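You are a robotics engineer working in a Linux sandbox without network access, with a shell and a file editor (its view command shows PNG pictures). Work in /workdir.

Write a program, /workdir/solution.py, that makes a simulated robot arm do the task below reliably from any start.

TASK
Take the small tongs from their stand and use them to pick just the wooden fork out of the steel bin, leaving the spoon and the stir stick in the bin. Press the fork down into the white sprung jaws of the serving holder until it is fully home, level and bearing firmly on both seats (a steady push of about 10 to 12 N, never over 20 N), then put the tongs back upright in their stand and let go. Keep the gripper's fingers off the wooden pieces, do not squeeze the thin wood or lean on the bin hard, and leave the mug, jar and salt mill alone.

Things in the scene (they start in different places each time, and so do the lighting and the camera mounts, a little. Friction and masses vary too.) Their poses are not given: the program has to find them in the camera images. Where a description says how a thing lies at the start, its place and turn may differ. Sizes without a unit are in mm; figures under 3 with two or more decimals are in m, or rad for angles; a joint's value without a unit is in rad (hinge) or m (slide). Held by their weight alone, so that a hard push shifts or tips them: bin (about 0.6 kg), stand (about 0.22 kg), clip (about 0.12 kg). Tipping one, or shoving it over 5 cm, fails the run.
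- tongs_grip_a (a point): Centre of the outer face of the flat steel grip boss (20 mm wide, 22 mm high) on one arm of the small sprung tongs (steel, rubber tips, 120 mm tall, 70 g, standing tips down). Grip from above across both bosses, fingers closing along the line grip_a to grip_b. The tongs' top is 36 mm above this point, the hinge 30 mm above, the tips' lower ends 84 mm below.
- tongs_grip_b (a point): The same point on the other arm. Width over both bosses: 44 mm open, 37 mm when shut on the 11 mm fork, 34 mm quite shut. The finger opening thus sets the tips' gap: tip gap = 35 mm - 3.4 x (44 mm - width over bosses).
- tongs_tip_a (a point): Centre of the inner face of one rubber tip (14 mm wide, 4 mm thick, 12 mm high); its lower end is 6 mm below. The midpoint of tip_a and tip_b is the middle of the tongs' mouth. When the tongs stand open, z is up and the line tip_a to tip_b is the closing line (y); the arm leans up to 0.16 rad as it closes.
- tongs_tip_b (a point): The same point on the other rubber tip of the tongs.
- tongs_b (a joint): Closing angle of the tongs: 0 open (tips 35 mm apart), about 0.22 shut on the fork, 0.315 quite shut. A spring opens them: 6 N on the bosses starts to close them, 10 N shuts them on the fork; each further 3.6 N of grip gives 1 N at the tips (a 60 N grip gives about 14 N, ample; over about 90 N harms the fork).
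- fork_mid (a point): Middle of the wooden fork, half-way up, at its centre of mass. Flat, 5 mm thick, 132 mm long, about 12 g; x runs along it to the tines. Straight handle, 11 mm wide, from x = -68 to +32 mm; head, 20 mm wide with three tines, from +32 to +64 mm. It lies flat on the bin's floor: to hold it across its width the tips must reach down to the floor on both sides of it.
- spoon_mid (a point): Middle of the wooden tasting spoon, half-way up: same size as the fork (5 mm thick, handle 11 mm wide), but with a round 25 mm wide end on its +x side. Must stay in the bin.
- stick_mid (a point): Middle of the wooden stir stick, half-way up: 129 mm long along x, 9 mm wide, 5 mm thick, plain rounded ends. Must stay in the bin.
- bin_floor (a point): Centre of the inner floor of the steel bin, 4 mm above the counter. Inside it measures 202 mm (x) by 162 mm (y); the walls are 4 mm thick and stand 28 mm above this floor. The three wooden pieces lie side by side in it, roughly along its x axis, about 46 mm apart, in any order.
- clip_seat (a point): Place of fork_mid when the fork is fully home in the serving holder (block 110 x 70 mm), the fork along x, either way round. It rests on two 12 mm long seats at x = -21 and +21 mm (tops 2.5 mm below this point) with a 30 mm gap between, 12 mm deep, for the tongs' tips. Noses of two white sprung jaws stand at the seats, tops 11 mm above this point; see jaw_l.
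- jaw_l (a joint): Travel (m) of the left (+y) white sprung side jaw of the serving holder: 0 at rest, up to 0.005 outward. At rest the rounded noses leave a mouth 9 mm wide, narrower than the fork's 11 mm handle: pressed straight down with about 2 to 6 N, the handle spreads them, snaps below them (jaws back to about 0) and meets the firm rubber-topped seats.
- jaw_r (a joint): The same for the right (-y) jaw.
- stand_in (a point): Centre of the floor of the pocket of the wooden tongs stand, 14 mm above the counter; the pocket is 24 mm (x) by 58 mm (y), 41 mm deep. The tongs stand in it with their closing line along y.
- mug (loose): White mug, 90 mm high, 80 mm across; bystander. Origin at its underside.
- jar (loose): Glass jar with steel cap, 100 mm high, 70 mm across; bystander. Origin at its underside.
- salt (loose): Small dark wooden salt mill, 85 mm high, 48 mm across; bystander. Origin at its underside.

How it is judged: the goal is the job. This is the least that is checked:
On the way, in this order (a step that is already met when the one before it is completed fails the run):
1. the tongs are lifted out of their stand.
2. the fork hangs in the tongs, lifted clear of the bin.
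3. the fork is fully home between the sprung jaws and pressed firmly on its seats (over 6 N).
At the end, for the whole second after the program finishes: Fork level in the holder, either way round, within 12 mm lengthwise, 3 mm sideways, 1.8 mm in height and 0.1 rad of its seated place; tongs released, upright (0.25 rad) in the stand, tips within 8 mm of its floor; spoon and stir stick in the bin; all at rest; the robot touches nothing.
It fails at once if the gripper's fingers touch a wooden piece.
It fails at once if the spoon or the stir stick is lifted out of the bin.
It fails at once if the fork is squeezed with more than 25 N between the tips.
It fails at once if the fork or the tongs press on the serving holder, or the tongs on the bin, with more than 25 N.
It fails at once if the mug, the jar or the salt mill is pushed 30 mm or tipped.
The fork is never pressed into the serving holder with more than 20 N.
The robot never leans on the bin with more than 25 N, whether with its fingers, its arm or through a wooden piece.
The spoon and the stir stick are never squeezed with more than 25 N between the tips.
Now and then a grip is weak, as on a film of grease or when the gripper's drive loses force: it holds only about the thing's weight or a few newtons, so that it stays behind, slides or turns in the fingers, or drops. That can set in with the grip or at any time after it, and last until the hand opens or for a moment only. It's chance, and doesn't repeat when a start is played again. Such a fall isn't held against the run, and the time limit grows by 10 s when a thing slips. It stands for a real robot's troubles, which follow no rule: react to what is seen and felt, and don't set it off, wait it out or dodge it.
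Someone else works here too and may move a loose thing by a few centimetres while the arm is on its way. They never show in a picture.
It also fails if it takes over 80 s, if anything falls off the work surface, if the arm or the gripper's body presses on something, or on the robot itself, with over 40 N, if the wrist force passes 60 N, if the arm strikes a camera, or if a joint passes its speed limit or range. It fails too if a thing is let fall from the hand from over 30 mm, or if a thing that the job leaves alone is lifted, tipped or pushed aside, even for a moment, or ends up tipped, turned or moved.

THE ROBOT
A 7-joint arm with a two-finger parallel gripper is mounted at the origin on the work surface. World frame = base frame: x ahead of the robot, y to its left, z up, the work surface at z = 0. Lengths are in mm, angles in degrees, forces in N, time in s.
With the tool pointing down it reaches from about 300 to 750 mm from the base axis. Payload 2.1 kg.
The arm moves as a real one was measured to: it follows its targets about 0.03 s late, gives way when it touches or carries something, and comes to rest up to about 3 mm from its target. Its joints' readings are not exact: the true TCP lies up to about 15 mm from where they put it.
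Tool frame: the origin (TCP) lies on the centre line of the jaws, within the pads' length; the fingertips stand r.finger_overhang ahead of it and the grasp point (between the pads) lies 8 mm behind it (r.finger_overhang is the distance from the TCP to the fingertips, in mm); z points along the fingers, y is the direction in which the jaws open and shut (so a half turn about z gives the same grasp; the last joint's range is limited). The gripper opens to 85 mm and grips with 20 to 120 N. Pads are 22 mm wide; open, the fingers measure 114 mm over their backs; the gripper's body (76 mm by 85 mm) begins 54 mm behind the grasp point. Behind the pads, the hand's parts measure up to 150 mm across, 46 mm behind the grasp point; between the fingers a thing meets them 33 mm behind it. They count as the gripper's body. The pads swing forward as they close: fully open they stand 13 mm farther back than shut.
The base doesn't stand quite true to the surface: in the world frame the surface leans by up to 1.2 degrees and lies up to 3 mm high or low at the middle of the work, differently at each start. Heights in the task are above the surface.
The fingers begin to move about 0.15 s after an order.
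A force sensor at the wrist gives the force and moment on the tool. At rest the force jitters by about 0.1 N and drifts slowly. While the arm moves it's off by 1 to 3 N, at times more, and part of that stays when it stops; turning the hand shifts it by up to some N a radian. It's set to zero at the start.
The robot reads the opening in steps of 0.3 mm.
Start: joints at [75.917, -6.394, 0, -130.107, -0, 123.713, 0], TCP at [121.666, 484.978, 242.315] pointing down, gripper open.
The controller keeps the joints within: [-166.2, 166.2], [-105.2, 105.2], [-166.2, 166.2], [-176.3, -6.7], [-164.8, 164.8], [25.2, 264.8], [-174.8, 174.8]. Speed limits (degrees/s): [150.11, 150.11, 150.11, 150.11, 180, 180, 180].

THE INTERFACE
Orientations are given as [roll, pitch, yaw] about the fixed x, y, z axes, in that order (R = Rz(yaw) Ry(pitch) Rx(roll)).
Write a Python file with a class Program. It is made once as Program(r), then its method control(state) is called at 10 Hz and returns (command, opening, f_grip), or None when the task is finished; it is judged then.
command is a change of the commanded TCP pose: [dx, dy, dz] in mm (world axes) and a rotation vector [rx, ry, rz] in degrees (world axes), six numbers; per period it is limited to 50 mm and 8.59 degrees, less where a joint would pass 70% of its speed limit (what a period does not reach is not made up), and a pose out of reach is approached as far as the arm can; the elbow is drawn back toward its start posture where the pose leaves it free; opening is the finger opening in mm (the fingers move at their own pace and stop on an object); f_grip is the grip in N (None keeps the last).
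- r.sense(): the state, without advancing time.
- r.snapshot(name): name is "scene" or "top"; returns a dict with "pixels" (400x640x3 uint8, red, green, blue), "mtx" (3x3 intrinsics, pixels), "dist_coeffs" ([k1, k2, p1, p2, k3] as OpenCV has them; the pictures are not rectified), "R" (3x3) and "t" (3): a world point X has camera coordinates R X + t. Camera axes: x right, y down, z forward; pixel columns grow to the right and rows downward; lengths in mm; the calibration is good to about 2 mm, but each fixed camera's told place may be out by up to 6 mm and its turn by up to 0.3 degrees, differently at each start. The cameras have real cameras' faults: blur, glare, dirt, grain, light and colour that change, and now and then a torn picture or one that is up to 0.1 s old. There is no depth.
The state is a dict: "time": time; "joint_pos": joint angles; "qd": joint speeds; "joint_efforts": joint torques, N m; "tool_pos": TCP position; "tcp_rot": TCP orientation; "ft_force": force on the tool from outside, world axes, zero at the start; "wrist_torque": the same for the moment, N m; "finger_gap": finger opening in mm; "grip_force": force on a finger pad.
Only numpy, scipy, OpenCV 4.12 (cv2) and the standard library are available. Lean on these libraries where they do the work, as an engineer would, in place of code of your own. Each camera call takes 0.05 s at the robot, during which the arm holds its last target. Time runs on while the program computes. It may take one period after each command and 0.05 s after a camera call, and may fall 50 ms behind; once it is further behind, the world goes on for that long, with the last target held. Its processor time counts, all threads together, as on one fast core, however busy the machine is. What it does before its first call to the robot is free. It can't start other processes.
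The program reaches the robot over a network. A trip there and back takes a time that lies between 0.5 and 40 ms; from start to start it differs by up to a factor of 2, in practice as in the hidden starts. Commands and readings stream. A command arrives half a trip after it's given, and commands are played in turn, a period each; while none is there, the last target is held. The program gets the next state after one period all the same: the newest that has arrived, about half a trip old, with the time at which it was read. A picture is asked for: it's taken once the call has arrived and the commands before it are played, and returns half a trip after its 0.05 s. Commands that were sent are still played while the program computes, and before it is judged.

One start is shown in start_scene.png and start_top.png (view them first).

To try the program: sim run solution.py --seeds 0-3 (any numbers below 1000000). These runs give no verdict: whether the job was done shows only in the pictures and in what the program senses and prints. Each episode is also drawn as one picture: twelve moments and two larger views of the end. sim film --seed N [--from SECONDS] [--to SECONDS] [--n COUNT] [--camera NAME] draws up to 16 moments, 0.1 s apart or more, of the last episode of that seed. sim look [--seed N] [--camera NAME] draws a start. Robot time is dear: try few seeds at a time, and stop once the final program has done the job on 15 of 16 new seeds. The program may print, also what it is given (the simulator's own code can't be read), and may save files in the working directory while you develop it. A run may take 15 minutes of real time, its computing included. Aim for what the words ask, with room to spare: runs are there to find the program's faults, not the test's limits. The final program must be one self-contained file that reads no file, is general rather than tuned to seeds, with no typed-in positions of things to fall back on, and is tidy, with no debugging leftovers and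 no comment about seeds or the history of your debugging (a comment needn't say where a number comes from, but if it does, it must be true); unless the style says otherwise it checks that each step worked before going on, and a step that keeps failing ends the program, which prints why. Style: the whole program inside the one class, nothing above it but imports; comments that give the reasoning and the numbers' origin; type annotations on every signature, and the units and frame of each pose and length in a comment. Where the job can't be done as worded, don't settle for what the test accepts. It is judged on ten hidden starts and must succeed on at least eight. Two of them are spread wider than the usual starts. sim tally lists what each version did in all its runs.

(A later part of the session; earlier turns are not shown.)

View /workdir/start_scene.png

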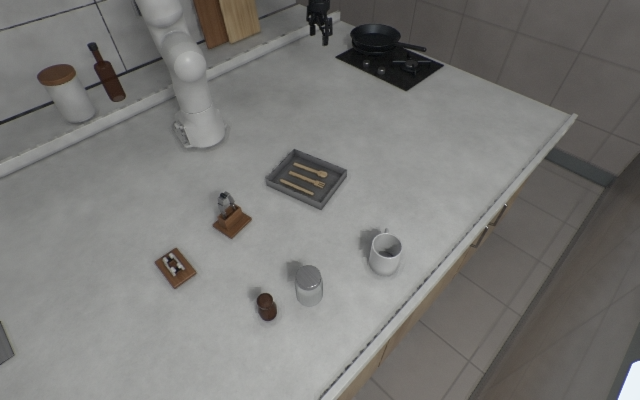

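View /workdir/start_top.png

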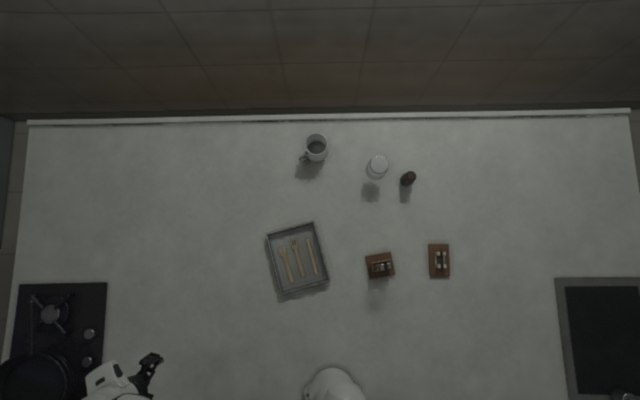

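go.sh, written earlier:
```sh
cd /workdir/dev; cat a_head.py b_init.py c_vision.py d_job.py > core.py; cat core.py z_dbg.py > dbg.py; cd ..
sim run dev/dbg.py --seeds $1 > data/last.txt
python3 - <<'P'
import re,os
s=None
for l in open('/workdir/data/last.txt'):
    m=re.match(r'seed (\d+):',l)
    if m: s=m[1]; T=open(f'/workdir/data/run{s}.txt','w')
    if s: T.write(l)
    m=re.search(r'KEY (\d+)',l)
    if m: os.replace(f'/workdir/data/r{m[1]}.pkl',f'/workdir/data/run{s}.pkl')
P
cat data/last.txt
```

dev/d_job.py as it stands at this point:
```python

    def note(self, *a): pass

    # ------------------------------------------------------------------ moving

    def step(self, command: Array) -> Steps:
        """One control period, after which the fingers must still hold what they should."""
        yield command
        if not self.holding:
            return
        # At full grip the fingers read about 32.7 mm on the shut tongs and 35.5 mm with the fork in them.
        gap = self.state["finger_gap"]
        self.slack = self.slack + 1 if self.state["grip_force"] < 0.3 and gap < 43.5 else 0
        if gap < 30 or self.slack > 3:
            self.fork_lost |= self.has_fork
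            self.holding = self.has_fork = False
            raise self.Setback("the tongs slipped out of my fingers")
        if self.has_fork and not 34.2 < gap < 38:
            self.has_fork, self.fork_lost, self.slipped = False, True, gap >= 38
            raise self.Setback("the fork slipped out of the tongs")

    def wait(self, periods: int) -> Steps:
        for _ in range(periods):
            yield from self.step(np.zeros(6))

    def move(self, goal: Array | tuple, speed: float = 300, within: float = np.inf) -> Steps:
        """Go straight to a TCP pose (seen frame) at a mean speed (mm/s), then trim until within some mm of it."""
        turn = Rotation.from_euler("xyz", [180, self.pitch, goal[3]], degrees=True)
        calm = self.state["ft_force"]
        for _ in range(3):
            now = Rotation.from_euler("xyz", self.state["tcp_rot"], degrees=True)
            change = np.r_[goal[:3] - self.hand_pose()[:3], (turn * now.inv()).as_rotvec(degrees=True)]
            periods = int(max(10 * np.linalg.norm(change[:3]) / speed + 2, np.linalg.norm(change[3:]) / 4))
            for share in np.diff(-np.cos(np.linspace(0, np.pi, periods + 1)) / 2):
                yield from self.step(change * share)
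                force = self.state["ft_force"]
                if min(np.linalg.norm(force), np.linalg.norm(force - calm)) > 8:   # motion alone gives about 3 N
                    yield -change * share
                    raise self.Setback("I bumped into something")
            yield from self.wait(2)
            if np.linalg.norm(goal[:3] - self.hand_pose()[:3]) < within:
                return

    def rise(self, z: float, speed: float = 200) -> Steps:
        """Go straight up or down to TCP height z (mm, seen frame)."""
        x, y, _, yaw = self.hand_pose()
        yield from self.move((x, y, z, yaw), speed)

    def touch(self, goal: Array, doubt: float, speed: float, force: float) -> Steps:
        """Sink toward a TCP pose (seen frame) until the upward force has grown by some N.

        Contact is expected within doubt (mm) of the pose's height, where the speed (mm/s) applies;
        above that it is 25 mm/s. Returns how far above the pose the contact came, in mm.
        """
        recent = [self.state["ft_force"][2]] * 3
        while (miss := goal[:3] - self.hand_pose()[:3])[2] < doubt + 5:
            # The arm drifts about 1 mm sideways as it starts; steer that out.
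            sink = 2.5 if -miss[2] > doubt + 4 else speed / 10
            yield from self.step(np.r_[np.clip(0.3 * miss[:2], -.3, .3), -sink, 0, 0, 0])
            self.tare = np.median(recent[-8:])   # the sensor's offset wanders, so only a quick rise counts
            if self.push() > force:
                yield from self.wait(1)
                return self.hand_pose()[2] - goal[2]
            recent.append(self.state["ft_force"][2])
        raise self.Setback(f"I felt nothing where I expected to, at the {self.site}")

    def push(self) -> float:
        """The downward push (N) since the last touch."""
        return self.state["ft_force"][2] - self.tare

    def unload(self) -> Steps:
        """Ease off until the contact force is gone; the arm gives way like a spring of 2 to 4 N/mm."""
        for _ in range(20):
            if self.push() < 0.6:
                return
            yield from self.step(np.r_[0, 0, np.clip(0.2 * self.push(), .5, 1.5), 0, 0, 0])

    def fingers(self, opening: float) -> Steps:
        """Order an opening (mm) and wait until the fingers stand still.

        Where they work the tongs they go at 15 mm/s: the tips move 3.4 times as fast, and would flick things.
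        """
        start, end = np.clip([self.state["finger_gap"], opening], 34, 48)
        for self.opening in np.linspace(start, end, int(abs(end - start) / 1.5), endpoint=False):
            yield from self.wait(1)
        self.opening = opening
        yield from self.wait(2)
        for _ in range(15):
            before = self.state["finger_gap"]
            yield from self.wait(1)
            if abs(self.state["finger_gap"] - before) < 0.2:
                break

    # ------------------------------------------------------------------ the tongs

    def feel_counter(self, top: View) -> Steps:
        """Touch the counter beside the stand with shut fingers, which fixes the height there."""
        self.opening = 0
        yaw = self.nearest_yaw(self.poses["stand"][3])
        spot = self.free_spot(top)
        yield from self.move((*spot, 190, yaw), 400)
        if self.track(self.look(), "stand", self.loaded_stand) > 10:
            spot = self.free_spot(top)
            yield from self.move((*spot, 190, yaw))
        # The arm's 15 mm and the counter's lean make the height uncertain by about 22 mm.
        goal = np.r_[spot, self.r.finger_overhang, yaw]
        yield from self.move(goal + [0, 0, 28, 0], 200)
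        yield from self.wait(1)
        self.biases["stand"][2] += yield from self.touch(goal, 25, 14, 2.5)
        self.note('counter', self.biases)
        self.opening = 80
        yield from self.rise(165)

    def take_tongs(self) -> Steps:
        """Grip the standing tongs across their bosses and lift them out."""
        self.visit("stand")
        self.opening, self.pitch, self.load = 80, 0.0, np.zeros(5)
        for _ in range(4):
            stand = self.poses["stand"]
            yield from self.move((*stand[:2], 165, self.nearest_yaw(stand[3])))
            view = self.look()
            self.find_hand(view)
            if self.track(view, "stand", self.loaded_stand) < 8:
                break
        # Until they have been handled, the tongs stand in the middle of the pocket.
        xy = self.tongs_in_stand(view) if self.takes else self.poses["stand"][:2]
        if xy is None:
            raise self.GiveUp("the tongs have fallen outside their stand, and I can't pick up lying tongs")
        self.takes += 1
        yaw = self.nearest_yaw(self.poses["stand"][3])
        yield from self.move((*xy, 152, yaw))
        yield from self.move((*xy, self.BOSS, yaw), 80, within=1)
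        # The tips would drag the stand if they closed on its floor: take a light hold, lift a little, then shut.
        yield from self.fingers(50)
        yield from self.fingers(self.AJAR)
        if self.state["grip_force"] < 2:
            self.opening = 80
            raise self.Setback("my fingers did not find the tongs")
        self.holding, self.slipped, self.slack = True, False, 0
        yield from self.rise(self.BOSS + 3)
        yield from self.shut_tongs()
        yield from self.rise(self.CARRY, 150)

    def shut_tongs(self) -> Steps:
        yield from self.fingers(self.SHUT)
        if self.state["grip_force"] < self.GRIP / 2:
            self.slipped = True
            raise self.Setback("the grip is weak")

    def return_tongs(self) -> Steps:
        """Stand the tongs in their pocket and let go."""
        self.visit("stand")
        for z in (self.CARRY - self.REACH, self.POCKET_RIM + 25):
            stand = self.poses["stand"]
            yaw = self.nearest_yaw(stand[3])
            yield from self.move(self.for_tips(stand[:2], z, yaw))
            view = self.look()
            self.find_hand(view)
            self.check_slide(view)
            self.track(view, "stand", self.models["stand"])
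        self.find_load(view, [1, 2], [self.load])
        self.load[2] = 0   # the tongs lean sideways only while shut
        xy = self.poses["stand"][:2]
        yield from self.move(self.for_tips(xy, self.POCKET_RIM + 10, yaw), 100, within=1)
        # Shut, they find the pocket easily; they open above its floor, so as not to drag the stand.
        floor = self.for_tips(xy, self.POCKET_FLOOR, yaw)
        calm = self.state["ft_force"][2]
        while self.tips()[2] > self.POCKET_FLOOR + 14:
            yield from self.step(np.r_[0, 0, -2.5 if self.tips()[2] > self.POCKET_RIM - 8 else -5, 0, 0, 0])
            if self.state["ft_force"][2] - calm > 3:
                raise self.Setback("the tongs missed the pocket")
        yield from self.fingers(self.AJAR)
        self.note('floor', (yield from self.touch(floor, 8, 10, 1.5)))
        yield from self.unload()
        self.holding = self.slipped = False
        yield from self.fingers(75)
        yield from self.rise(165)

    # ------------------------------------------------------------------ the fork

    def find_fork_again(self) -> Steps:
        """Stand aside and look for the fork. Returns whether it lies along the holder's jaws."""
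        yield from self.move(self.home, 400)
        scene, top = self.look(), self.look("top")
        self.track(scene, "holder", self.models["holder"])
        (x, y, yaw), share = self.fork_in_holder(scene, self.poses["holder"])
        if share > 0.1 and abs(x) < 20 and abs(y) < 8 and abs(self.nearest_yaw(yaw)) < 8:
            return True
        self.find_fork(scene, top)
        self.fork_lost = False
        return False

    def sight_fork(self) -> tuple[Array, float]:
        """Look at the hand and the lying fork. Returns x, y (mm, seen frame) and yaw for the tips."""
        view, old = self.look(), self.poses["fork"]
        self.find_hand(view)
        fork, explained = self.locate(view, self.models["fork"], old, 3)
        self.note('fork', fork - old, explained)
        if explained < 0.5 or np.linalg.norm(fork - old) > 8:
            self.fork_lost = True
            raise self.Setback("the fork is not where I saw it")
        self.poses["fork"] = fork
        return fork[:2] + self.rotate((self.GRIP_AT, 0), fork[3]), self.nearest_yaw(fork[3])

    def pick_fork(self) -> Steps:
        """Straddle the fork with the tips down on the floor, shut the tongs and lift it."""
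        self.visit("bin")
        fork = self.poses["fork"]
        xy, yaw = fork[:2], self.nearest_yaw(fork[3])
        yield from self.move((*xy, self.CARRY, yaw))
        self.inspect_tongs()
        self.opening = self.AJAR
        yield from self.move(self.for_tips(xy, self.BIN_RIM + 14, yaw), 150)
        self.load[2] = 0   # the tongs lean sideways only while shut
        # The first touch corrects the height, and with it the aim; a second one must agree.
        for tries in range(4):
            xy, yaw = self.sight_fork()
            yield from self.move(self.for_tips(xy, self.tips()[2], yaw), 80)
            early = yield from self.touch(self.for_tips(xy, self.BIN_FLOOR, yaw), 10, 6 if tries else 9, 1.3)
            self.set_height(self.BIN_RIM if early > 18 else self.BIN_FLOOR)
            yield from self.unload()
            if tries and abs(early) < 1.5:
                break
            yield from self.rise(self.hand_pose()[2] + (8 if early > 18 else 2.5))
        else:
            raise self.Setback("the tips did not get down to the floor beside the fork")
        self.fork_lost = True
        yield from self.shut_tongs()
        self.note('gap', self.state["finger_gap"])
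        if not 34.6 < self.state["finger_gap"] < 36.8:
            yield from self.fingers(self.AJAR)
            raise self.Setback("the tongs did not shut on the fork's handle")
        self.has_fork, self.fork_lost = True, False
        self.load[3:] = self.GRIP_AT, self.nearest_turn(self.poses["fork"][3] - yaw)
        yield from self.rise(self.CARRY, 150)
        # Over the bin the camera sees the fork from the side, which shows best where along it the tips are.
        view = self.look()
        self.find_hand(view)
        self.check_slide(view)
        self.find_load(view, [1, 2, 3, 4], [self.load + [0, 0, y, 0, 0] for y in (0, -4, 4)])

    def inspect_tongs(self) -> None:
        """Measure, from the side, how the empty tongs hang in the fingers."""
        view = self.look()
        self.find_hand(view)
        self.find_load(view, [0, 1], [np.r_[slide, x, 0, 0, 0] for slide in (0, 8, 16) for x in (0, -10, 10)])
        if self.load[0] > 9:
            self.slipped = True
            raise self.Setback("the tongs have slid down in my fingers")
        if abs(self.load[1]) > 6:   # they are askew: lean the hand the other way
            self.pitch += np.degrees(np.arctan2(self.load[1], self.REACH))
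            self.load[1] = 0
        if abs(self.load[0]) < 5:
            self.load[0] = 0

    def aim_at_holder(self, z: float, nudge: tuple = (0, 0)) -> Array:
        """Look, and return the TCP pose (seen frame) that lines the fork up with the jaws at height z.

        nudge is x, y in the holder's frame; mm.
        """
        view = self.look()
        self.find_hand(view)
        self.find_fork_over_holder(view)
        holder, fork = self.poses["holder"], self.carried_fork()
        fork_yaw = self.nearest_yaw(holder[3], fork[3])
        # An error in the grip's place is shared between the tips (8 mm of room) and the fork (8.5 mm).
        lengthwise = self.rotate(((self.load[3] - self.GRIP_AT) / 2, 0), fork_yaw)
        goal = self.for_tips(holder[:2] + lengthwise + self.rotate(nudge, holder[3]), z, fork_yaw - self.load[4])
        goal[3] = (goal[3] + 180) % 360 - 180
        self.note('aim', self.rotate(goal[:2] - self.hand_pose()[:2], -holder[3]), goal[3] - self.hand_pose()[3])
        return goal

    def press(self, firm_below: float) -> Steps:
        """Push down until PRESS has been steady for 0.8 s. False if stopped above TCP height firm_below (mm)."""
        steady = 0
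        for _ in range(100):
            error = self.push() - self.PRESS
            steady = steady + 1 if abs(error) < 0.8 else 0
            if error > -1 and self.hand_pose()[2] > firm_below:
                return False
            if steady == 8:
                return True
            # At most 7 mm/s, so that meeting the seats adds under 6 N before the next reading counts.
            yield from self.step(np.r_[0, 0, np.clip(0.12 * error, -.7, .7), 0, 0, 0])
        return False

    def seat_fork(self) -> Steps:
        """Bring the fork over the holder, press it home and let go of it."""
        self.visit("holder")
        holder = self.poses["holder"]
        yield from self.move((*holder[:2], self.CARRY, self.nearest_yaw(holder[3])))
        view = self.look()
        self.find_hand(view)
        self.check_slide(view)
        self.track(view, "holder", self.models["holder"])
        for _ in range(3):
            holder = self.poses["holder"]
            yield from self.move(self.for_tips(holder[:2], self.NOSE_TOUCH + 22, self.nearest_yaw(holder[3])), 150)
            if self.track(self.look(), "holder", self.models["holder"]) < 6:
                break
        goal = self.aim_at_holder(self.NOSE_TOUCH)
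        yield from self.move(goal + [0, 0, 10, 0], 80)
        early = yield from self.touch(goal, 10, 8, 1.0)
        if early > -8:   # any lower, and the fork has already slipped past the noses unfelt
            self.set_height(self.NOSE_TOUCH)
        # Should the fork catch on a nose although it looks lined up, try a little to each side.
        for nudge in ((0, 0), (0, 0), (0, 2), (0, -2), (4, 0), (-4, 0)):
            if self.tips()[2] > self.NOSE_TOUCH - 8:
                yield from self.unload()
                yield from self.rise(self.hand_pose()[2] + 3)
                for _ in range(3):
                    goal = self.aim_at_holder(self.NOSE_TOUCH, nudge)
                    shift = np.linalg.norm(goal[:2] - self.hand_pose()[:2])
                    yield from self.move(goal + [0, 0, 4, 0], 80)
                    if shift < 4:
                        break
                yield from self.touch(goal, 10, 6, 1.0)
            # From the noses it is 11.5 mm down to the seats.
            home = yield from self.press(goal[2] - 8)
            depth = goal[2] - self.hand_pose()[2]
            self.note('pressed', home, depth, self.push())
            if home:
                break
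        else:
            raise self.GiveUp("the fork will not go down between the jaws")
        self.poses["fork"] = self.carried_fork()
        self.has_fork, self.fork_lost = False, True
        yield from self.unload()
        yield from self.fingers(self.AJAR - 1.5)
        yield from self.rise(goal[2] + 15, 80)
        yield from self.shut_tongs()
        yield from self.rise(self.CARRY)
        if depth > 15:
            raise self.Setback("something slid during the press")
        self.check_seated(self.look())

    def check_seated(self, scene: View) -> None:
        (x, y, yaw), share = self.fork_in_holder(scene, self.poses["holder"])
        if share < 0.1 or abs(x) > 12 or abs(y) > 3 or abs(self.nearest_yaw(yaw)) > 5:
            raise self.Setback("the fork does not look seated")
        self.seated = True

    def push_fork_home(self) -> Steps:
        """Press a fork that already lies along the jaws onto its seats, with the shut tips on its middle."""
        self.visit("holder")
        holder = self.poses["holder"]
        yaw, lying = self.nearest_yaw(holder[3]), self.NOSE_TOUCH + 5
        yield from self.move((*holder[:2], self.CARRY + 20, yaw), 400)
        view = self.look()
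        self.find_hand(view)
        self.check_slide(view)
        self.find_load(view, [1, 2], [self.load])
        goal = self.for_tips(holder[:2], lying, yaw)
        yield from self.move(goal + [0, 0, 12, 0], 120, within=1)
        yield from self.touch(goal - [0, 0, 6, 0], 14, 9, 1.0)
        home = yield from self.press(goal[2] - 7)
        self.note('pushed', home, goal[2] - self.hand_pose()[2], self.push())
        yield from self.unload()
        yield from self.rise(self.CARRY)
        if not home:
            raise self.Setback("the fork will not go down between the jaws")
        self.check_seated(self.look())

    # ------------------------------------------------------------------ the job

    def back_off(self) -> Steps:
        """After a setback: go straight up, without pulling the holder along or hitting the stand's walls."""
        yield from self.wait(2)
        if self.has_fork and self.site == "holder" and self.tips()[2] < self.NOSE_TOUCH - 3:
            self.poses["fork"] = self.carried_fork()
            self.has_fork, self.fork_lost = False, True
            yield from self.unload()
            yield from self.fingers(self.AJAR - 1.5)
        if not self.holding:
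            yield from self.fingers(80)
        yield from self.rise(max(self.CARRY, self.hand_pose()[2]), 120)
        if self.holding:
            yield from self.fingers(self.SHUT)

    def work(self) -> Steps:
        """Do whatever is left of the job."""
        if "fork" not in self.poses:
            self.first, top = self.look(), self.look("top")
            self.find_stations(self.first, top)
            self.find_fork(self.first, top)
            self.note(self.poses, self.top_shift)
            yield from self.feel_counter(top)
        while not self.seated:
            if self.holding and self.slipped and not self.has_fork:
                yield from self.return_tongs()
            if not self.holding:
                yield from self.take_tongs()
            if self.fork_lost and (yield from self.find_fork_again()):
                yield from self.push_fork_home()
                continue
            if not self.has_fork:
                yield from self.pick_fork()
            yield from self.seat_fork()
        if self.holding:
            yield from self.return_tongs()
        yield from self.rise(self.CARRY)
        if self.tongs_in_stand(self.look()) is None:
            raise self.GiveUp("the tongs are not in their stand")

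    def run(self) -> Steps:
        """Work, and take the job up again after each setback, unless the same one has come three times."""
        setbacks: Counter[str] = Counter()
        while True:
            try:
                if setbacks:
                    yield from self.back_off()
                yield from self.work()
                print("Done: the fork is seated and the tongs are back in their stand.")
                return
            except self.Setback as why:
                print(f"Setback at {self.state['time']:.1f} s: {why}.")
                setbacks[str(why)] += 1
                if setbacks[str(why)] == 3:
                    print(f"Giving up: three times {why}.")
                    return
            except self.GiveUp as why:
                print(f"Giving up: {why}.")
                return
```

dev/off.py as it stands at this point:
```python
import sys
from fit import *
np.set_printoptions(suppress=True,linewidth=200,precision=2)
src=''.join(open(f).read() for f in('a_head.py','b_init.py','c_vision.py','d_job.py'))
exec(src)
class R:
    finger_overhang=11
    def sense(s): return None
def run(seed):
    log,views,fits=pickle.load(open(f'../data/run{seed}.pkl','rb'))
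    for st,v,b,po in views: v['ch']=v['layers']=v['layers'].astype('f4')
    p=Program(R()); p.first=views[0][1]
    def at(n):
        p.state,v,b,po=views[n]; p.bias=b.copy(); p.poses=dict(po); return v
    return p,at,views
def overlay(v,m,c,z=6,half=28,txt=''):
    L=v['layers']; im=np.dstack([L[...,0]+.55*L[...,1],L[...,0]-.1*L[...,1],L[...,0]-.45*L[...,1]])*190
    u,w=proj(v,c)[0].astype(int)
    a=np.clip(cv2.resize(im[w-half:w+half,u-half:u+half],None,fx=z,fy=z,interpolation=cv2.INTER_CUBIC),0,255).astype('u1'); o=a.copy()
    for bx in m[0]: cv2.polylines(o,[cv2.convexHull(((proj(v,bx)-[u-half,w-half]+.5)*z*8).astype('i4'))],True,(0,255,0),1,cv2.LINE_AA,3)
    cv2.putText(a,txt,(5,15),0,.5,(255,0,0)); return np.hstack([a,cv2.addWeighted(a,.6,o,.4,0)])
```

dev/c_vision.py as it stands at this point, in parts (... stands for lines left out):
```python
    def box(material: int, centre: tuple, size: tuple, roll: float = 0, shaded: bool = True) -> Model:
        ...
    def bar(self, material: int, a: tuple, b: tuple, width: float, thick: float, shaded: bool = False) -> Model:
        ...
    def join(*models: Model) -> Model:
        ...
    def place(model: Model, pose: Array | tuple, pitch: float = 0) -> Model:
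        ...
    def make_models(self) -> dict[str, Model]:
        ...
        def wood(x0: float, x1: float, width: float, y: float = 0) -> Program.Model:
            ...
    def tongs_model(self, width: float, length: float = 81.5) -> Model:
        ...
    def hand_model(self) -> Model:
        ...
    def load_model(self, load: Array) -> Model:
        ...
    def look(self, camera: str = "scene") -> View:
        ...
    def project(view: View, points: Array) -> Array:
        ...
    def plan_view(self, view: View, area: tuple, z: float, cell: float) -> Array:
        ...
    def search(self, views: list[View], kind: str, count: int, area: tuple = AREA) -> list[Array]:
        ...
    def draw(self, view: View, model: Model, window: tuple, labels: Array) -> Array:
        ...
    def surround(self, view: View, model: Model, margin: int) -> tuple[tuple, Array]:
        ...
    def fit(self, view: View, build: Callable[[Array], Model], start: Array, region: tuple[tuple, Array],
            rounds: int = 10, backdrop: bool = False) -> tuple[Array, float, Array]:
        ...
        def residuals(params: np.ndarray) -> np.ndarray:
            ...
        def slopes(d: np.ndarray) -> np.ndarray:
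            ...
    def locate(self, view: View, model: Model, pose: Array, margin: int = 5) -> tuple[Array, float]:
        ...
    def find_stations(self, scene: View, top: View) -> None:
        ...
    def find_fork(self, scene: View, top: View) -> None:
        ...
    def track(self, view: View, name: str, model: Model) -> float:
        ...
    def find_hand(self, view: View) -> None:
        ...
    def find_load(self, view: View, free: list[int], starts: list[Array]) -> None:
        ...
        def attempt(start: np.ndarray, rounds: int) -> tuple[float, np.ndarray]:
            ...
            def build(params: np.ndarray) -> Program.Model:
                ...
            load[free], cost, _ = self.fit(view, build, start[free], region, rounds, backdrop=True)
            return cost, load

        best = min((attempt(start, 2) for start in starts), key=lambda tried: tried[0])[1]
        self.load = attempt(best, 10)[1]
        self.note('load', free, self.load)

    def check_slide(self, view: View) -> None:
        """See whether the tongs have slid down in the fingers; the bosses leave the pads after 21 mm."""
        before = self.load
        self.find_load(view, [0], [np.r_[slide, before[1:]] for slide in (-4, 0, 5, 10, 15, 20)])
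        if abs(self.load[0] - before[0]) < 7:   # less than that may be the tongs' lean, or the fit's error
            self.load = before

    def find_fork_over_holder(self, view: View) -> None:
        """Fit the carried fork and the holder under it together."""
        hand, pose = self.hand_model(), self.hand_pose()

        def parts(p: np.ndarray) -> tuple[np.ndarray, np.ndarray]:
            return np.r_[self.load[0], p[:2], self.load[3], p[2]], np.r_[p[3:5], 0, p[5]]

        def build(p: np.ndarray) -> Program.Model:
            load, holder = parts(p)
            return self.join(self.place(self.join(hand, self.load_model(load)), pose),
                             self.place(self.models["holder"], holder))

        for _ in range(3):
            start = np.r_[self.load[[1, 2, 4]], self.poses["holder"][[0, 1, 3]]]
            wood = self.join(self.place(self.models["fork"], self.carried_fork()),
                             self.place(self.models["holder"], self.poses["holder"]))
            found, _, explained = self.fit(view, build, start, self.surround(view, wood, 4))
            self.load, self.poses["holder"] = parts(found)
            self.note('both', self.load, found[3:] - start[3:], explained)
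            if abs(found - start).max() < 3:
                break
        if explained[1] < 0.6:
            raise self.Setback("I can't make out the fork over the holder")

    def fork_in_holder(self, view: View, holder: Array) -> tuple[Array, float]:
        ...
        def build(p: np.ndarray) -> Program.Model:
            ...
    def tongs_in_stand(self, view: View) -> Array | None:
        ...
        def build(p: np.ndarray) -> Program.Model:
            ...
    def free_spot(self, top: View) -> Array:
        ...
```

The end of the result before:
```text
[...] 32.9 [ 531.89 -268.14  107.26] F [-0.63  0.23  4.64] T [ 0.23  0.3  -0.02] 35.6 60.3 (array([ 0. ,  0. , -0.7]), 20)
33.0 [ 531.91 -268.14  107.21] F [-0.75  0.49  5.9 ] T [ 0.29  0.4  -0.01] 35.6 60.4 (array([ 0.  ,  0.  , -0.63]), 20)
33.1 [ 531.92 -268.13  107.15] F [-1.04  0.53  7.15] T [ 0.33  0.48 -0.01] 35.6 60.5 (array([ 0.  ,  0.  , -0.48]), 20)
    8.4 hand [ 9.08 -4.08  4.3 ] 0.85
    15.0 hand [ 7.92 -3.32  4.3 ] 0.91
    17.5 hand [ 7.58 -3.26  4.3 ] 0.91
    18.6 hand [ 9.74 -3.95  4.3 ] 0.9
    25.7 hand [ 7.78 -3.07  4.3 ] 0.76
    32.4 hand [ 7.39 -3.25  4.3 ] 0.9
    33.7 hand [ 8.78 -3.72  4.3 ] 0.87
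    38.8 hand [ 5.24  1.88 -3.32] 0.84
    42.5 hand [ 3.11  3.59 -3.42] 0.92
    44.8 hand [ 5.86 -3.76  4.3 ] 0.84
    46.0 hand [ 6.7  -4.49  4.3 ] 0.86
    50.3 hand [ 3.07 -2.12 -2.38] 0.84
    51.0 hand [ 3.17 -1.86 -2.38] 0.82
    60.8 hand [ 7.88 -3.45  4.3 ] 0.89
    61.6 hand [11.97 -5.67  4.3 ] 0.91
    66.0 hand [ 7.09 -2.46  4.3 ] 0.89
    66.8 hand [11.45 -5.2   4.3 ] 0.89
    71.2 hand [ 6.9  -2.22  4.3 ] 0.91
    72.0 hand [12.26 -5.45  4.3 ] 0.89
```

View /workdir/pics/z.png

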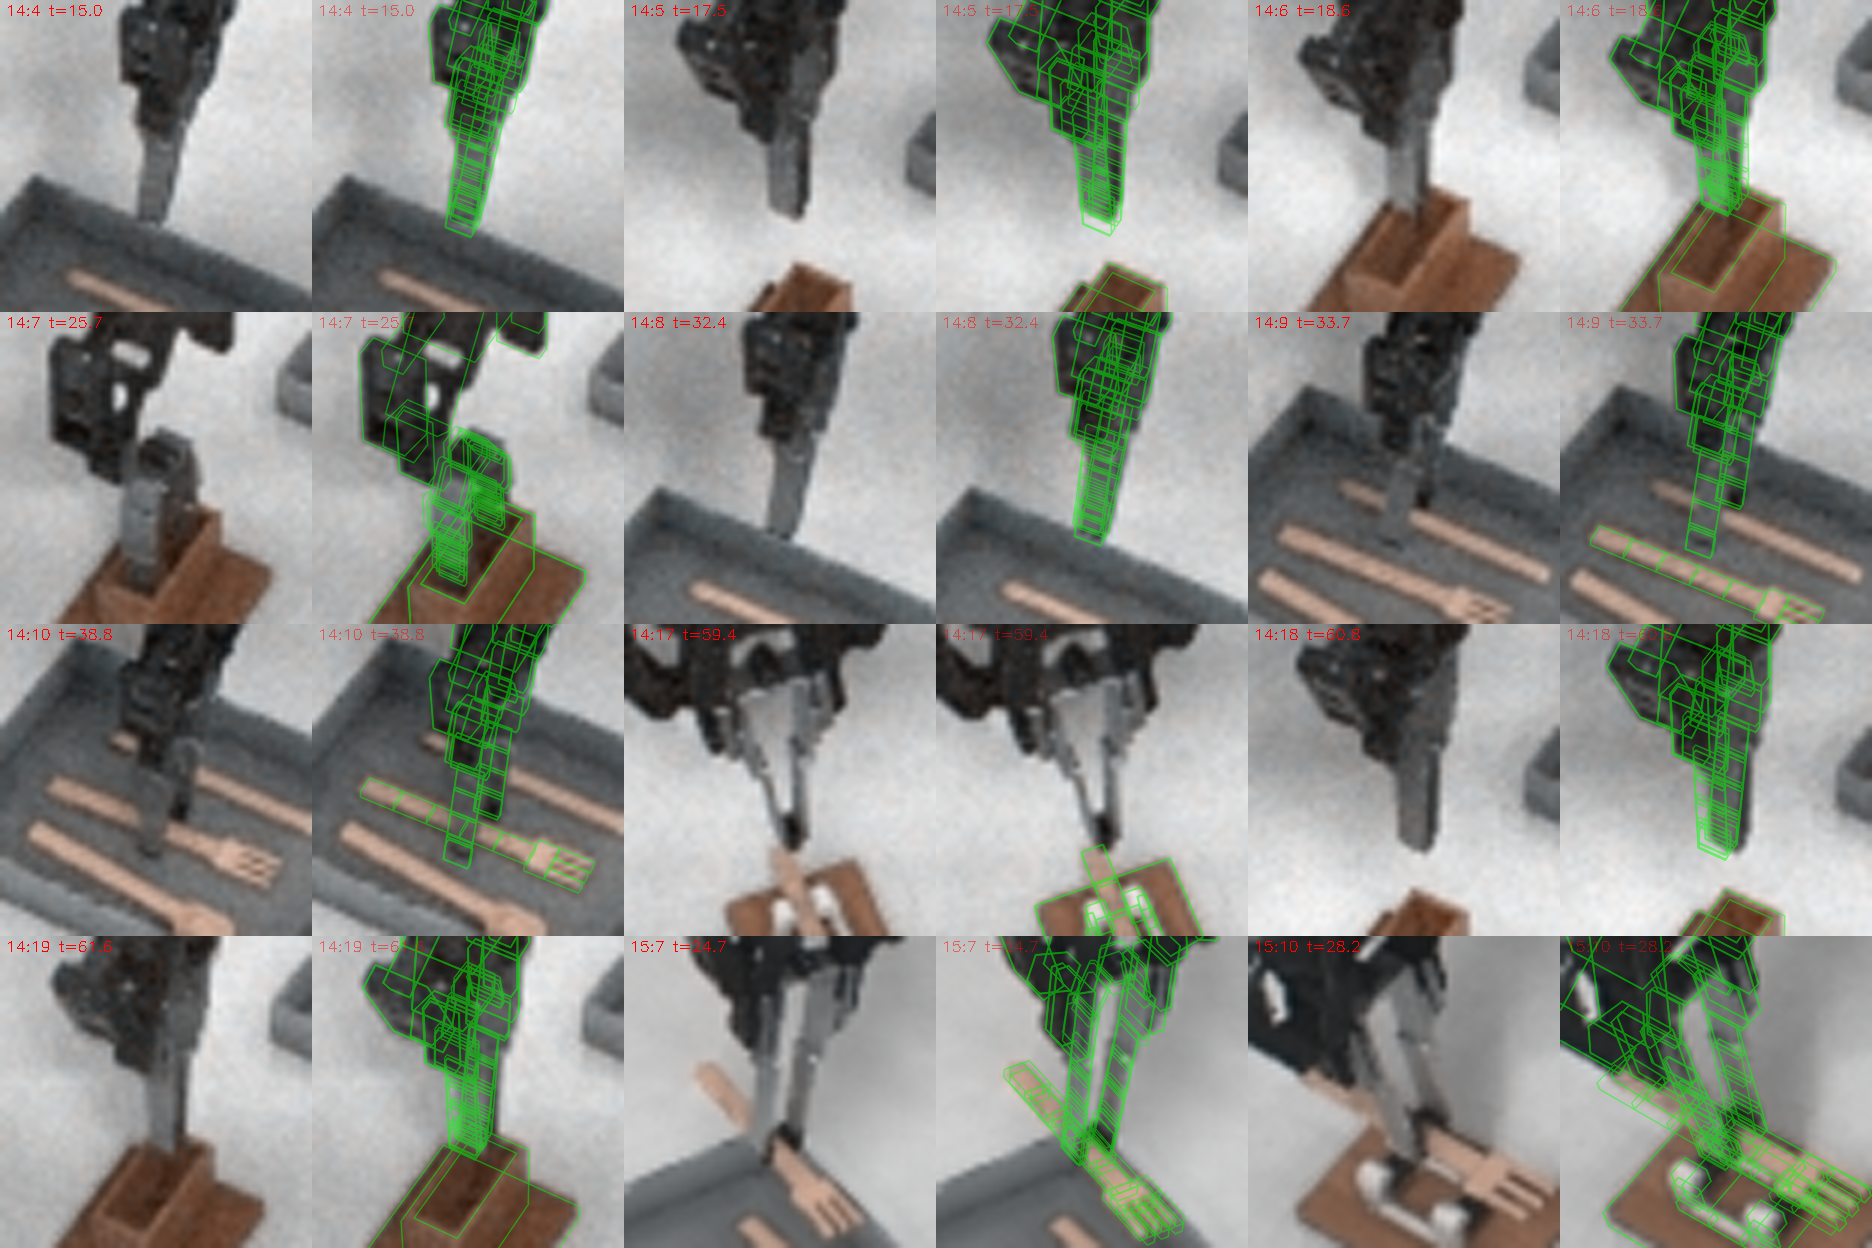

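```bash
cd /workdir/dev; python3 - <<'E'
s=open('d_job.py').read()
def rep(a,b,n=1):
    global s
    assert a in s,a
    s=s.replace(a,b)
def between(a,b,new):
    global s
    i=s.index(a); j=s.index(b,i); s=s[:i]+new+s[j:]
between('        recent = [self.state["ft_force"][2]] * 3','        raise self.Setback(f"I felt nothing','''        forces = [self.state["ft_force"][2]]
        while (miss := goal[:3] - self.hand_pose()[:3])[2] < doubt + 5:
            # The arm drifts about 1 mm sideways as it starts; steer that out.
            sink = 2.5 if -miss[2] > doubt + 4 else speed / 10
            yield from self.step(np.r_[np.clip(0.3 * miss[:2], -.3, .3), -sink, 0, 0, 0])
            self.tare = np.median(forces[-9:])   # the sensor's offset wanders, so only a quick rise counts
            forces.append(self.state["ft_force"][2])
            # A slight rise must last two readings, and can't be told from the jolt of starting.
            if self.push() > force + 0.8 or (len(forces) > 4 and min(forces[-2:]) > self.tare + force):
                yield from self.wait(1)
                return self.hand_pose()[2] - goal[2]
''')
rep('''        spot = self.free_spot(top)
        yield from self.move((*spot, 190, yaw), 400)
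        if self.track(self.look(), "stand", self.loaded_stand) > 10:
            spot = self.free_spot(top)
            yield from self.move((*spot, 190, yaw))
''','''        spot = self.free_spot(top)
        yield from self.move((*spot, 190, yaw), 400)
        if self.track(self.look(), "stand", self.loaded_stand) > 10:
            spot = self.free_spot(top)
            yield from self.move((*spot, 190, yaw))
''')
rep('''self.touch(goal, 25, 14, 2.5)
''','''self.touch(goal, 25, 14, 2)
        self.poses["bare"] = np.r_[spot, 0, 0]
''')
between('''        # The tips would drag the stand''','''    # ------------------------------------------------------------------ the fork''','''        # Hold them by their spring alone, eight times their weight: shut tips would drag the stand along.
        yield from self.fingers(self.AJAR)
        if self.state["grip_force"] < 2:
            raise self.Setback("my fingers did not find the tongs")
        self.holding, self.slipped, self.slack = True, False, 0
        yield from self.rise(self.CARRY, 150)
        yield from self.inspect_tongs()
        if self.load[0] > 9:
            self.slipped = True
            raise self.Setback("the tongs have slid down in my fingers")

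    def inspect_tongs(self) -> Steps:
        """Measure how the open, empty tongs hang in the fingers. Returns the picture.

        Steel hardly shows against the bin, so the tips are held where the camera sees bare counter behind
        them, and turned half sideways to it, so that a slide and a swing look different.
        """
        self.visit("air")
        self.opening = self.AJAR
        bare = self.poses["bare"][:3]
        sight = self.first["eye"] - bare
        xy = bare[:2] + sight[:2] * (self.CARRY - self.REACH) / sight[2]
        for _ in range(3):
            yield from self.move((*xy, self.CARRY, np.degrees(np.arctan2(sight[1], sight[0])) + 40))
            view = self.look()
            self.find_hand(view)
            self.find_load(view, [0, 1], [np.r_[slide, x, 0, 0, 0] for slide in (0, 8, 16) for x in (0, -10, 10)])
            if abs(self.load[1]) < 7:
                break
            self.pitch += np.degrees(np.arctan2(self.load[1], self.REACH))   # askew: lean the hand to right them
            self.load[1] = 0
        if abs(self.load[0]) < 5:   # within the fit's error
            self.load[0] = 0
        return view

    def shut_tongs(self) -> Steps:
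        yield from self.fingers(self.SHUT)
        if self.state["grip_force"] < self.GRIP / 2:
            self.slipped = True
            raise self.Setback("the grip is weak")

    def return_tongs(self) -> Steps:
        """Stand the tongs in their pocket and let go."""
        view = yield from self.inspect_tongs()
        self.track(view, "stand", self.models["stand"])
        # With the bias that took them out, the error of that grip cancels; so trust a small offset only by half.
        self.visit("stand")
        self.load[1] /= 2
        stand = self.poses["stand"]
        yaw = self.nearest_yaw(stand[3])
        yield from self.move((*stand[:2], self.CARRY - 15, yaw))
        for nudge in (0, 4, -4):   # mm across the pocket, which leaves 5 mm each way
            floor = self.for_tips(stand[:2] + self.rotate((nudge, 0), yaw), self.POCKET_FLOOR, yaw)
            yield from self.move(floor + [0, 0, self.POCKET_RIM - self.POCKET_FLOOR + 10, 0], 120)
            early = yield from self.touch(floor, 7, 10, 1.5)
            self.note('floor', early)
            yield from self.unload()
            if early < 20:   # the rim is 41 mm up; the tongs can have slid by less than half that
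                break
            yield from self.rise(self.hand_pose()[2] + 8)
        else:
            raise self.Setback("the tongs missed the pocket")
        self.holding = self.slipped = False
        yield from self.fingers(75)
        yield from self.rise(165)

''')
rep('''        self.inspect_tongs()
        self.opening = self.AJAR
        yield from self.move(self.for_tips(xy, self.BIN_RIM + 14, yaw), 150)
        self.load[2] = 0   # the tongs lean sideways only while shut
''','''        self.opening, self.load[2] = self.AJAR, 0   # the tongs lean sideways only while shut
        yield from self.move(self.for_tips(xy, self.BIN_RIM + 14, yaw), 150)
''')
rep("10, 6 if tries else 9, 1.3)","10, 6 if tries else 9, 1.0)")
between('''        self.check_slide(view)
        self.find_load(view, [1, 2, 3, 4]''','''    def aim_at_holder''','''        hang = self.load[:3]
        self.find_load(view, [1, 2, 3, 4], [self.load + [0, 0, y, 0, 0] for y in (0, -4, 4, -10)])
        self.load[:3] = hang   # from this side, a slide and a sideways lean look alike

''')
between('''        for _ in range(3):
            holder = self.poses["holder"]
            yield from self.move(self.for_tips(holder[:2], self.NOSE_TOUCH + 22''','''            # From the noses''','''        for _ in range(3):
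            holder = self.poses["holder"]
            yield from self.move(self.for_tips(holder[:2], self.NOSE_TOUCH + 20, self.nearest_yaw(holder[3])), 150)
            if self.track(self.look(), "holder", self.models["holder"]) < 6:
                break
        # Should the fork catch on a nose although it looks lined up, try a little to each side.
        for nudge in ((0, 0), (0, 0), (0, 2), (0, -2), (4, 0), (-4, 0)):
            goal = yield from self.rest_on_noses(nudge)
''')
rep('''            if home:
                break
        else:''','''            if home:
                break
            yield from self.unload()
            yield from self.rise(goal[2] + 6)
        else:''')
rep('''    def seat_fork(''','''    def rest_on_noses(self, nudge: tuple) -> Steps:
        """Lower the fork until it touches the noses, lined up. Returns the TCP pose (seen frame) for that.

        The first touch corrects the height, and with it the aim; it is done when a touch brings no surprise.
        """
        for tries in range(5):
            goal = self.aim_at_holder(self.NOSE_TOUCH, nudge)
            shift = np.linalg.norm(goal[:2] - self.hand_pose()[:2])
            yield from self.move(goal + [0, 0, 5 if tries else 10, 0], 80)
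            early = yield from self.touch(goal, 10, 7, 0.55)   # slick noses give way at little more than 1 N
            if early < -8:   # the fork has gone past the noses unfelt, and this is the seats
                return goal
            self.set_height(self.NOSE_TOUCH)
            if tries and abs(early) < 2.5 and shift < 5:
                return goal + [0, 0, early, 0]
            yield from self.rise(self.hand_pose()[2] + 4)
        raise self.Setback("I can't line the fork up with the jaws")

    def seat_fork(''')
rep("self.press(goal[2] - 8)","self.press(goal[2] - 7)")
rep('''            depth = goal[2] - self.hand_pose()[2]''','''            depth = goal[2] - self.hand_pose()[2]''')
rep('''        yield from self.rise(goal[2] + 15, 80)
        yield from self.shut_tongs()
        yield from self.rise(self.CARRY)
''','''        yield from self.rise(goal[2] + 12, 80)
        yield from self.rise(self.CARRY + 15)
''')
rep("if depth > 15:","if depth > 15.5:")
rep('''        yield from self.move((*holder[:2], self.CARRY + 20, yaw), 400)
''','''        yield from self.move((*holder[:2], self.CARRY + 20, yaw), 400)
        yield from self.shut_tongs()
''')
rep('''        self.check_slide(view)
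        self.find_load(view, [1, 2], [self.load])
        goal''','''        self.check_slide(view)
        goal''')
rep('''        if self.holding:
            yield from self.fingers(self.SHUT)
''','')
open('d_job.py','w').write(s)
s=open('c_vision.py').read()
between('    def check_slide','    def find_fork_over','''    def check_slide(self, view: View) -> None:
        """Seen end on, measure the shut tongs' sideways lean, and whether they have slid down in the fingers."""
        before = self.load
        # After 21 mm the bosses leave the pads.
        self.find_load(view, [0, 2], [np.r_[slide, before[1], y, before[3:]] for slide in (0, 8, 16) for y in (-3, 3)])
        if self.load[0] - before[0] < 7:   # less than that may be the fit's error, and the next touch takes it up
            self.load[0] = before[0]

''')
open('c_vision.py','w').write(s)
E
bash go.sh 14,15,20-25 | grep -v "0.0 {\| hand \|drawn\|track st"
```

```text
seed 14: ran (47.28 s, 2.66 s of it while the program computed)
  peaks (forces smoothed over 0.04 s; joint_speed as a share of its limit): {'wrist_N': 10.65, 'joint_speed': 0.53}
  printed:
    6.5 counter {'stand': array([0. , 0. , 4.3])}
    12.6 load [0, 1] [ 0.34 -1.08  0.    0.    0.  ]
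    15.3 fork [ 0.02 -0.06  0.    0.04] 0.97
    18.8 height -0.26
    19.8 fork [-0.2   0.43  0.   -0.18] 0.97
    21.1 height -0.12
    22.1 gap 35.56
    23.4 load [1, 2, 3, 4] [ 0.    0.47 -2.58 -2.14  0.26]
    25.5 load [0, 2] [-3.25 -1.08 -0.68 -2.14  0.26]
    25.5 track holder [-0.  0.  0.  0.] 0.95
    26.8 track holder [0.01 0.   0.   0.  ] 0.97
    26.8 both [ 0.   -3.12 -0.86 -2.14 -1.03] [ 1.15 -0.36 -0.04] [0.84 0.97]
    26.8 aim [3.45 0.6 ] 1.17
    29.3 height -1.59
    29.7 both [ 0.   -3.8  -0.57 -2.14 -0.47] [-0.38  0.65  0.41] [0.89 0.97]
    29.7 aim [0.03 0.24] -0.25
    31.6 height 1.12
    35.0 pressed True 9.41 10.88
    37.7 in holder scene [ 4.11 -0.06 -0.2 ] [0.84 0.97] 0.33
    38.6 load [0, 1] [0.72 0.03 0.   0.   0.  ]
    43.1 floor 0.82
    45.7 in stand [-2.25  2.53] 0.27
    Done: the fork is seated and the tongs are back in their stand.
    KEY 440170
seed 15: ran (47.77 s, 2.51 s of it while the program computed)
  peaks (forces smoothed over 0.04 s; joint_speed as a share of its limit): {'wrist_N': 10.13, 'joint_speed': 0.5}
  printed:
    6.6 counter {'stand': array([0.  , 0.  , 1.13])}
    12.9 load [0, 1] [ 0.06 -0.36  0.    0.    0.  ]
    15.6 fork [0.01 0.09 0.   0.1 ] 0.99
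    18.3 height -5.32
    19.2 fork [ 0.04  0.11  0.   -0.  ] 0.99
    20.6 height -0.06
    21.5 gap 35.56
    22.7 load [1, 2, 3, 4] [ 0.   -0.04 -4.93 -4.2  -0.43]
    25.0 load [0, 2] [ 0.78 -0.36  0.78 -4.2  -0.43]
    25.0 track holder [0.07 0.   0.   0.04] 0.98
    26.4 track holder [ 0.37 -0.21  0.   -0.08] 0.97
    26.4 both [ 0.    1.58  0.44 -4.2  -1.76] [-0.04  0.02 -0.02] [0.89 0.97]
    26.4 aim [-0.69 -0.48] 1.81
    29.5 height 1.9
    29.9 both [ 0.    1.04 -0.6  -4.2  -0.6 ] [ 0.26 -0.95  0.81] [0.88 0.97]
    29.9 aim [-1.2   1.02] -0.45
    31.7 height 1.17
    35.1 pressed True 9.53 10.93
    37.9 in holder scene [ 2.98 -0.15 -0.02] [0.91 0.98] 0.47
    39.1 load [0, 1] [-0.67  0.18  0.    0.    0.  ]
    43.7 floor 0.08
    46.2 in stand [-1.25 -1.22] 0.26
    Done: the fork is seated and the tongs are back in their stand.
    KEY 450385
seed 20: ran (48.6 s, 2.7 s of it while the program computed)
  peaks (forces smoothed over 0.04 s; joint_speed as a share of its limit): {'wrist_N': 10.98, 'joint_speed': 0.48}; upsets: ['clip was moved 26 mm at 4.0 s']
  printed:
    6.7 counter {'stand': array([0.  , 0.  , 3.18])}
    13.2 load [0, 1] [-1.64  0.6   0.    0.    0.  ]
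    16.0 fork [ 0.03  0.29  0.   -0.03] 0.99
    19.5 height 0.52
    20.3 fork [-0.    0.04  0.    0.03] 0.98
    21.7 height 0.05
    22.9 gap 35.56
    24.1 load [1, 2, 3, 4] [ 0.   -0.34 -1.39 -5.51  0.24]
    26.3 load [0, 2] [-1.43  0.6  -1.95 -5.51  0.24]
    26.3 track holder [-20.82  15.42   0.    -0.52] 0.96
    27.9 track holder [ 0.07 -0.04  0.    0.56] 0.96
    27.9 both [ 0.    3.65  0.82 -5.51 -0.61] [-0.05  0.04  0.01] [0.84 0.97]
    27.9 both [ 0.    3.72  0.81 -5.51 -0.17] [ 0.05 -0.07 -0.09] [0.84 0.97]
    27.9 aim [-3.06 -1.93] 0.71
    30.2 height -4.46
    30.6 both [ 0.    2.12  0.27 -5.51 -0.28] [ 0.21 -0.46  0.05] [0.82 0.97]
    30.6 aim [ 3.48 -1.79] 0.16
    32.2 height 0.23
    35.8 pressed True 11.72 10.9
    38.5 in holder scene [ 6.29  0.88 -0.01] [0.86 0.98] 0.51
    39.6 load [0, 1] [-0.73  1.56  0.    0.    0.  ]
    44.3 floor 0.01
    47.0 in stand [-1.95  0.66] 0.33
    Done: the fork is seated and the tongs are back in their stand.
    KEY 489754
seed 21: ran (46.88 s, 2.32 s of it while the program computed)
  peaks (forces smoothed over 0.04 s; joint_speed as a share of its limit): {'wrist_N': 10.56, 'joint_speed': 0.5}
  printed:
    6.3 counter {'stand': array([ 0.  ,  0.  , 10.21])}
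    12.5 load [0, 1] [0.53 0.62 0.   0.   0.  ]
    15.1 fork [ 1.06 -0.56  0.    0.68] 0.91
    18.7 height 1.04
    19.6 fork [0. 0. 0. 0.] 0.87
    21.0 height -0.03
    22.2 gap 35.28
    23.4 load [1, 2, 3, 4] [ 0.   -0.13 -2.09 -6.8   0.38]
    25.4 load [0, 2] [-0.5   0.62  2.33 -6.8   0.38]
    25.4 track holder [-0.01 -0.01  0.   -0.09] 0.98
    26.7 track holder [-0.02 -0.13  0.    0.12] 0.94
    26.7 both [ 0.    0.59  2.51 -6.8   0.48] [ 0.06 -0.02  0.05] [0.86 0.94]
    26.7 aim [-2.2   0.79] -0.14
    29.0 height -2.48
    29.4 both [ 0.    0.59  2.51 -6.8   0.48] [ 0. -0. -0.] [0.85 0.93]
    29.4 aim [ 1.   -0.55] -0.09
    31.1 height 0.08
    34.4 pressed True 11.01 10.87
    37.1 in holder scene [ 2.4   0.26 -0.19] [0.86 0.96] 0.5
    38.1 load [0, 1] [ 1.09 -0.08  0.    0.    0.  ]
    42.8 floor 0.75
    45.3 in stand [1.61 1.08] 0.23
    Done: the fork is seated and the tongs are back in their stand.
    KEY 466159
seed 22: ran (47.72 s, 2.27 s of it while the program computed)
  peaks (forces smoothed over 0.04 s; joint_speed as a share of its limit): {'wrist_N': 16.24, 'joint_speed': 0.55}
  printed:
    6.7 counter {'stand': array([0. , 0. , 4.6])}
    12.9 load [0, 1] [1.24 0.88 0.   0.   0.  ]
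    15.5 fork [ 4.23 -5.19  0.   -0.25] 0.93
    18.8 height -0.34
    19.8 fork [-0.17  0.22  0.    0.02] 0.91
    21.3 height -0.13
    22.5 gap 35.56
    23.7 load [1, 2, 3, 4] [ 0.    1.33 -0.84 -2.14 -0.33]
    25.8 load [0, 2] [ 0.    0.88  3.   -2.14 -0.33]
    25.8 track holder [-0.    0.01  0.   -0.01] 0.97
    27.1 track holder [0. 0. 0. 0.] 0.96
    27.1 both [ 0.   -0.15  3.29 -2.14  0.09] [-0.53 -0.05 -0.23] [0.84 0.95]
    27.1 aim [2.62 0.05] -0.14
    29.5 height -2.68
    29.9 both [ 0.    0.27  2.74 -2.14  0.26] [ 0.29 -0.4   0.6 ] [0.84 0.95]
    29.9 aim [ 1.2  -0.44] 0.37
    31.6 height -0.3
    35.0 pressed True 11.74 10.9
    37.6 in holder scene [ 3.59  0.1  -0.15] [0.87 0.97] 0.45
    38.8 load [0, 1] [1.92 1.02 0.   0.   0.  ]
    43.5 floor 0.94
    46.1 in stand [0.59 2.05] 0.35
    Done: the fork is seated and the tongs are back in their stand.
    KEY 447447
seed 23: ran (48.44 s, 2.9 s of it while the program computed)
  peaks (forces smoothed over 0.04 s; joint_speed as a share of its limit): {'wrist_N': 18.51, 'joint_speed': 0.56}; upsets: ['clip was moved 27 mm at 3.6 s']
  printed:
    7.3 counter {'stand': array([0.  , 0.  , 4.74])}
    13.8 load [0, 1] [0.56 1.64 0.   0.   0.  ]
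    16.3 fork [ 0.73 -0.33  0.    0.01] 0.99
    19.5 height 0.4
    20.4 fork [ 0.01  0.02  0.   -0.01] 0.98
    22.0 height 0.05
    23.3 gap 35.56
    24.5 load [1, 2, 3, 4] [ 0.    1.78 -1.55 -1.06  1.3 ]
    26.6 load [0, 2] [-1.15  1.64  0.34 -1.06  1.3 ]
    26.6 track holder [21.21 16.69  0.    0.11] 0.98
    28.2 track holder [ 0.15 -0.35  0.   -0.03] 0.99
    28.2 both [ 0.    2.4   1.28 -1.06 -0.43] [-0.13 -0.03 -0.09] [0.91 0.99]
    28.2 aim [ 1.34 -0.45] 0.35
    30.7 height -3.18
    31.1 both [ 0.    2.54  0.96 -1.06 -0.74] [-0.31  0.02  0.41] [0.9  0.98]
    31.1 aim [ 1.55 -0.5 ] 0.72
    32.7 height -0.35
    36.0 pressed True 12.02 10.9
    38.6 in holder scene [3.37 0.36 0.01] [0.89 0.98] 0.56
    39.5 load [0, 1] [0.03 1.92 0.   0.   0.  ]
    44.3 floor 1.05
    46.8 in stand [-0.8   1.42] 0.33
    Done: the fork is seated and the tongs are back in their stand.
    KEY 449542
seed 24: ran (48.09 s, 3.27 s of it while the program computed)
  peaks (forces smoothed over 0.04 s; joint_speed as a share of its limit): {'wrist_N': 16.05, 'joint_speed': 0.55}; upsets: ['clip was moved 35 mm at 4.1 s']
  printed:
    7.1 counter {'stand': array([0.  , 0.  , 1.47])}
    13.2 load [0, 1] [0.19 1.3  0.   0.   0.  ]
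    16.1 fork [ 0.48 -0.61  0.    0.23] 0.98
    18.5 height -8.63
    19.5 fork [ 0.   -0.03  0.    0.07] 0.96
    21.2 height 0.02
    22.4 gap 35.56
    23.6 load [1, 2, 3, 4] [  0.     2.21  -3.86  -1.65 179.88]
    26.0 load [0, 2] [ -0.24   1.3    0.3   -1.65 179.88]
    26.0 track holder [-30.61 -14.41   0.     0.25] 0.97
    27.6 track holder [ 0.74 -0.15  0.   -0.16] 0.97
    27.6 both [  0.     1.37   1.12  -1.65 179.22] [-0.24  0.04  0.31] [0.74 0.98]
    27.6 aim [ 0.89 -0.81] 1.01
    30.5 height 1.18
    30.9 both [  0.     2.66   1.2   -1.65 179.78] [-0.13 -0.23  0.05] [0.82 0.95]
    30.9 aim [-3.25 -0.3 ] -0.47
    32.7 height 1.23
    35.8 pressed True 8.9 10.96
    38.4 in holder scene [ -1.99   0.19 180.42] [0.85 0.96] 0.42
    39.4 load [0, 1] [-0.55  2.01  0.    0.    0.  ]
    43.9 floor 1.35
    46.5 in stand [-1.71  0.94] 0.3
    Done: the fork is seated and the tongs are back in their stand.
    KEY 443251
seed 25: ran (48.03 s, 3.12 s of it while the program computed)
  peaks (forces smoothed over 0.04 s; joint_speed as a share of its limit): {'wrist_N': 9.95, 'joint_speed': 0.56}
  printed:
    7.0 counter {'stand': array([0. , 0. , 8.7])}
    13.1 load [0, 1] [ 3.28 -1.68  0.    0.    0.  ]
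    15.6 fork [0.01 0.26 0.   0.02] 0.99
    19.1 height 0.42
    20.0 fork [0.02 0.13 0.   0.1 ] 0.99
    21.5 height -0.05
    22.6 gap 35.56
    23.8 load [1, 2, 3, 4] [ 0.   -1.21 -1.07 -3.6  -0.17]
    25.9 load [0, 2] [ 0.05 -1.68  2.62 -3.6  -0.17]
    25.9 track holder [ 0.14 -0.03  0.    0.41] 0.97
    27.2 track holder [ 0.54 -0.11  0.   -0.3 ] 0.97
    27.2 both [ 0.   -3.15  1.76 -3.6   0.01] [ 1.26 -0.24  0.03] [0.76 0.97]
    27.2 aim [4.88 1.17] -0.24
    29.6 height -1.95
    30.0 both [ 0.   -3.15  1.77 -3.6   0.01] [0.01 0.01 0.01] [0.77 0.96]
    30.0 aim [-0.02 -0.22] -0.01
    31.6 height -0.24
    35.2 pressed True 11.49 10.84
    38.0 in holder scene [ 6.26 -0.16 -0.44] [0.71 0.97] 0.37
    39.1 load [0, 1] [ 2.12 -1.08  0.    0.    0.  ]
    43.9 floor 0.8
    46.6 in stand [1.59 0.42] 0.3
    Done: the fork is seated and the tongs are back in their stand.
    KEY 400385
8 run
```

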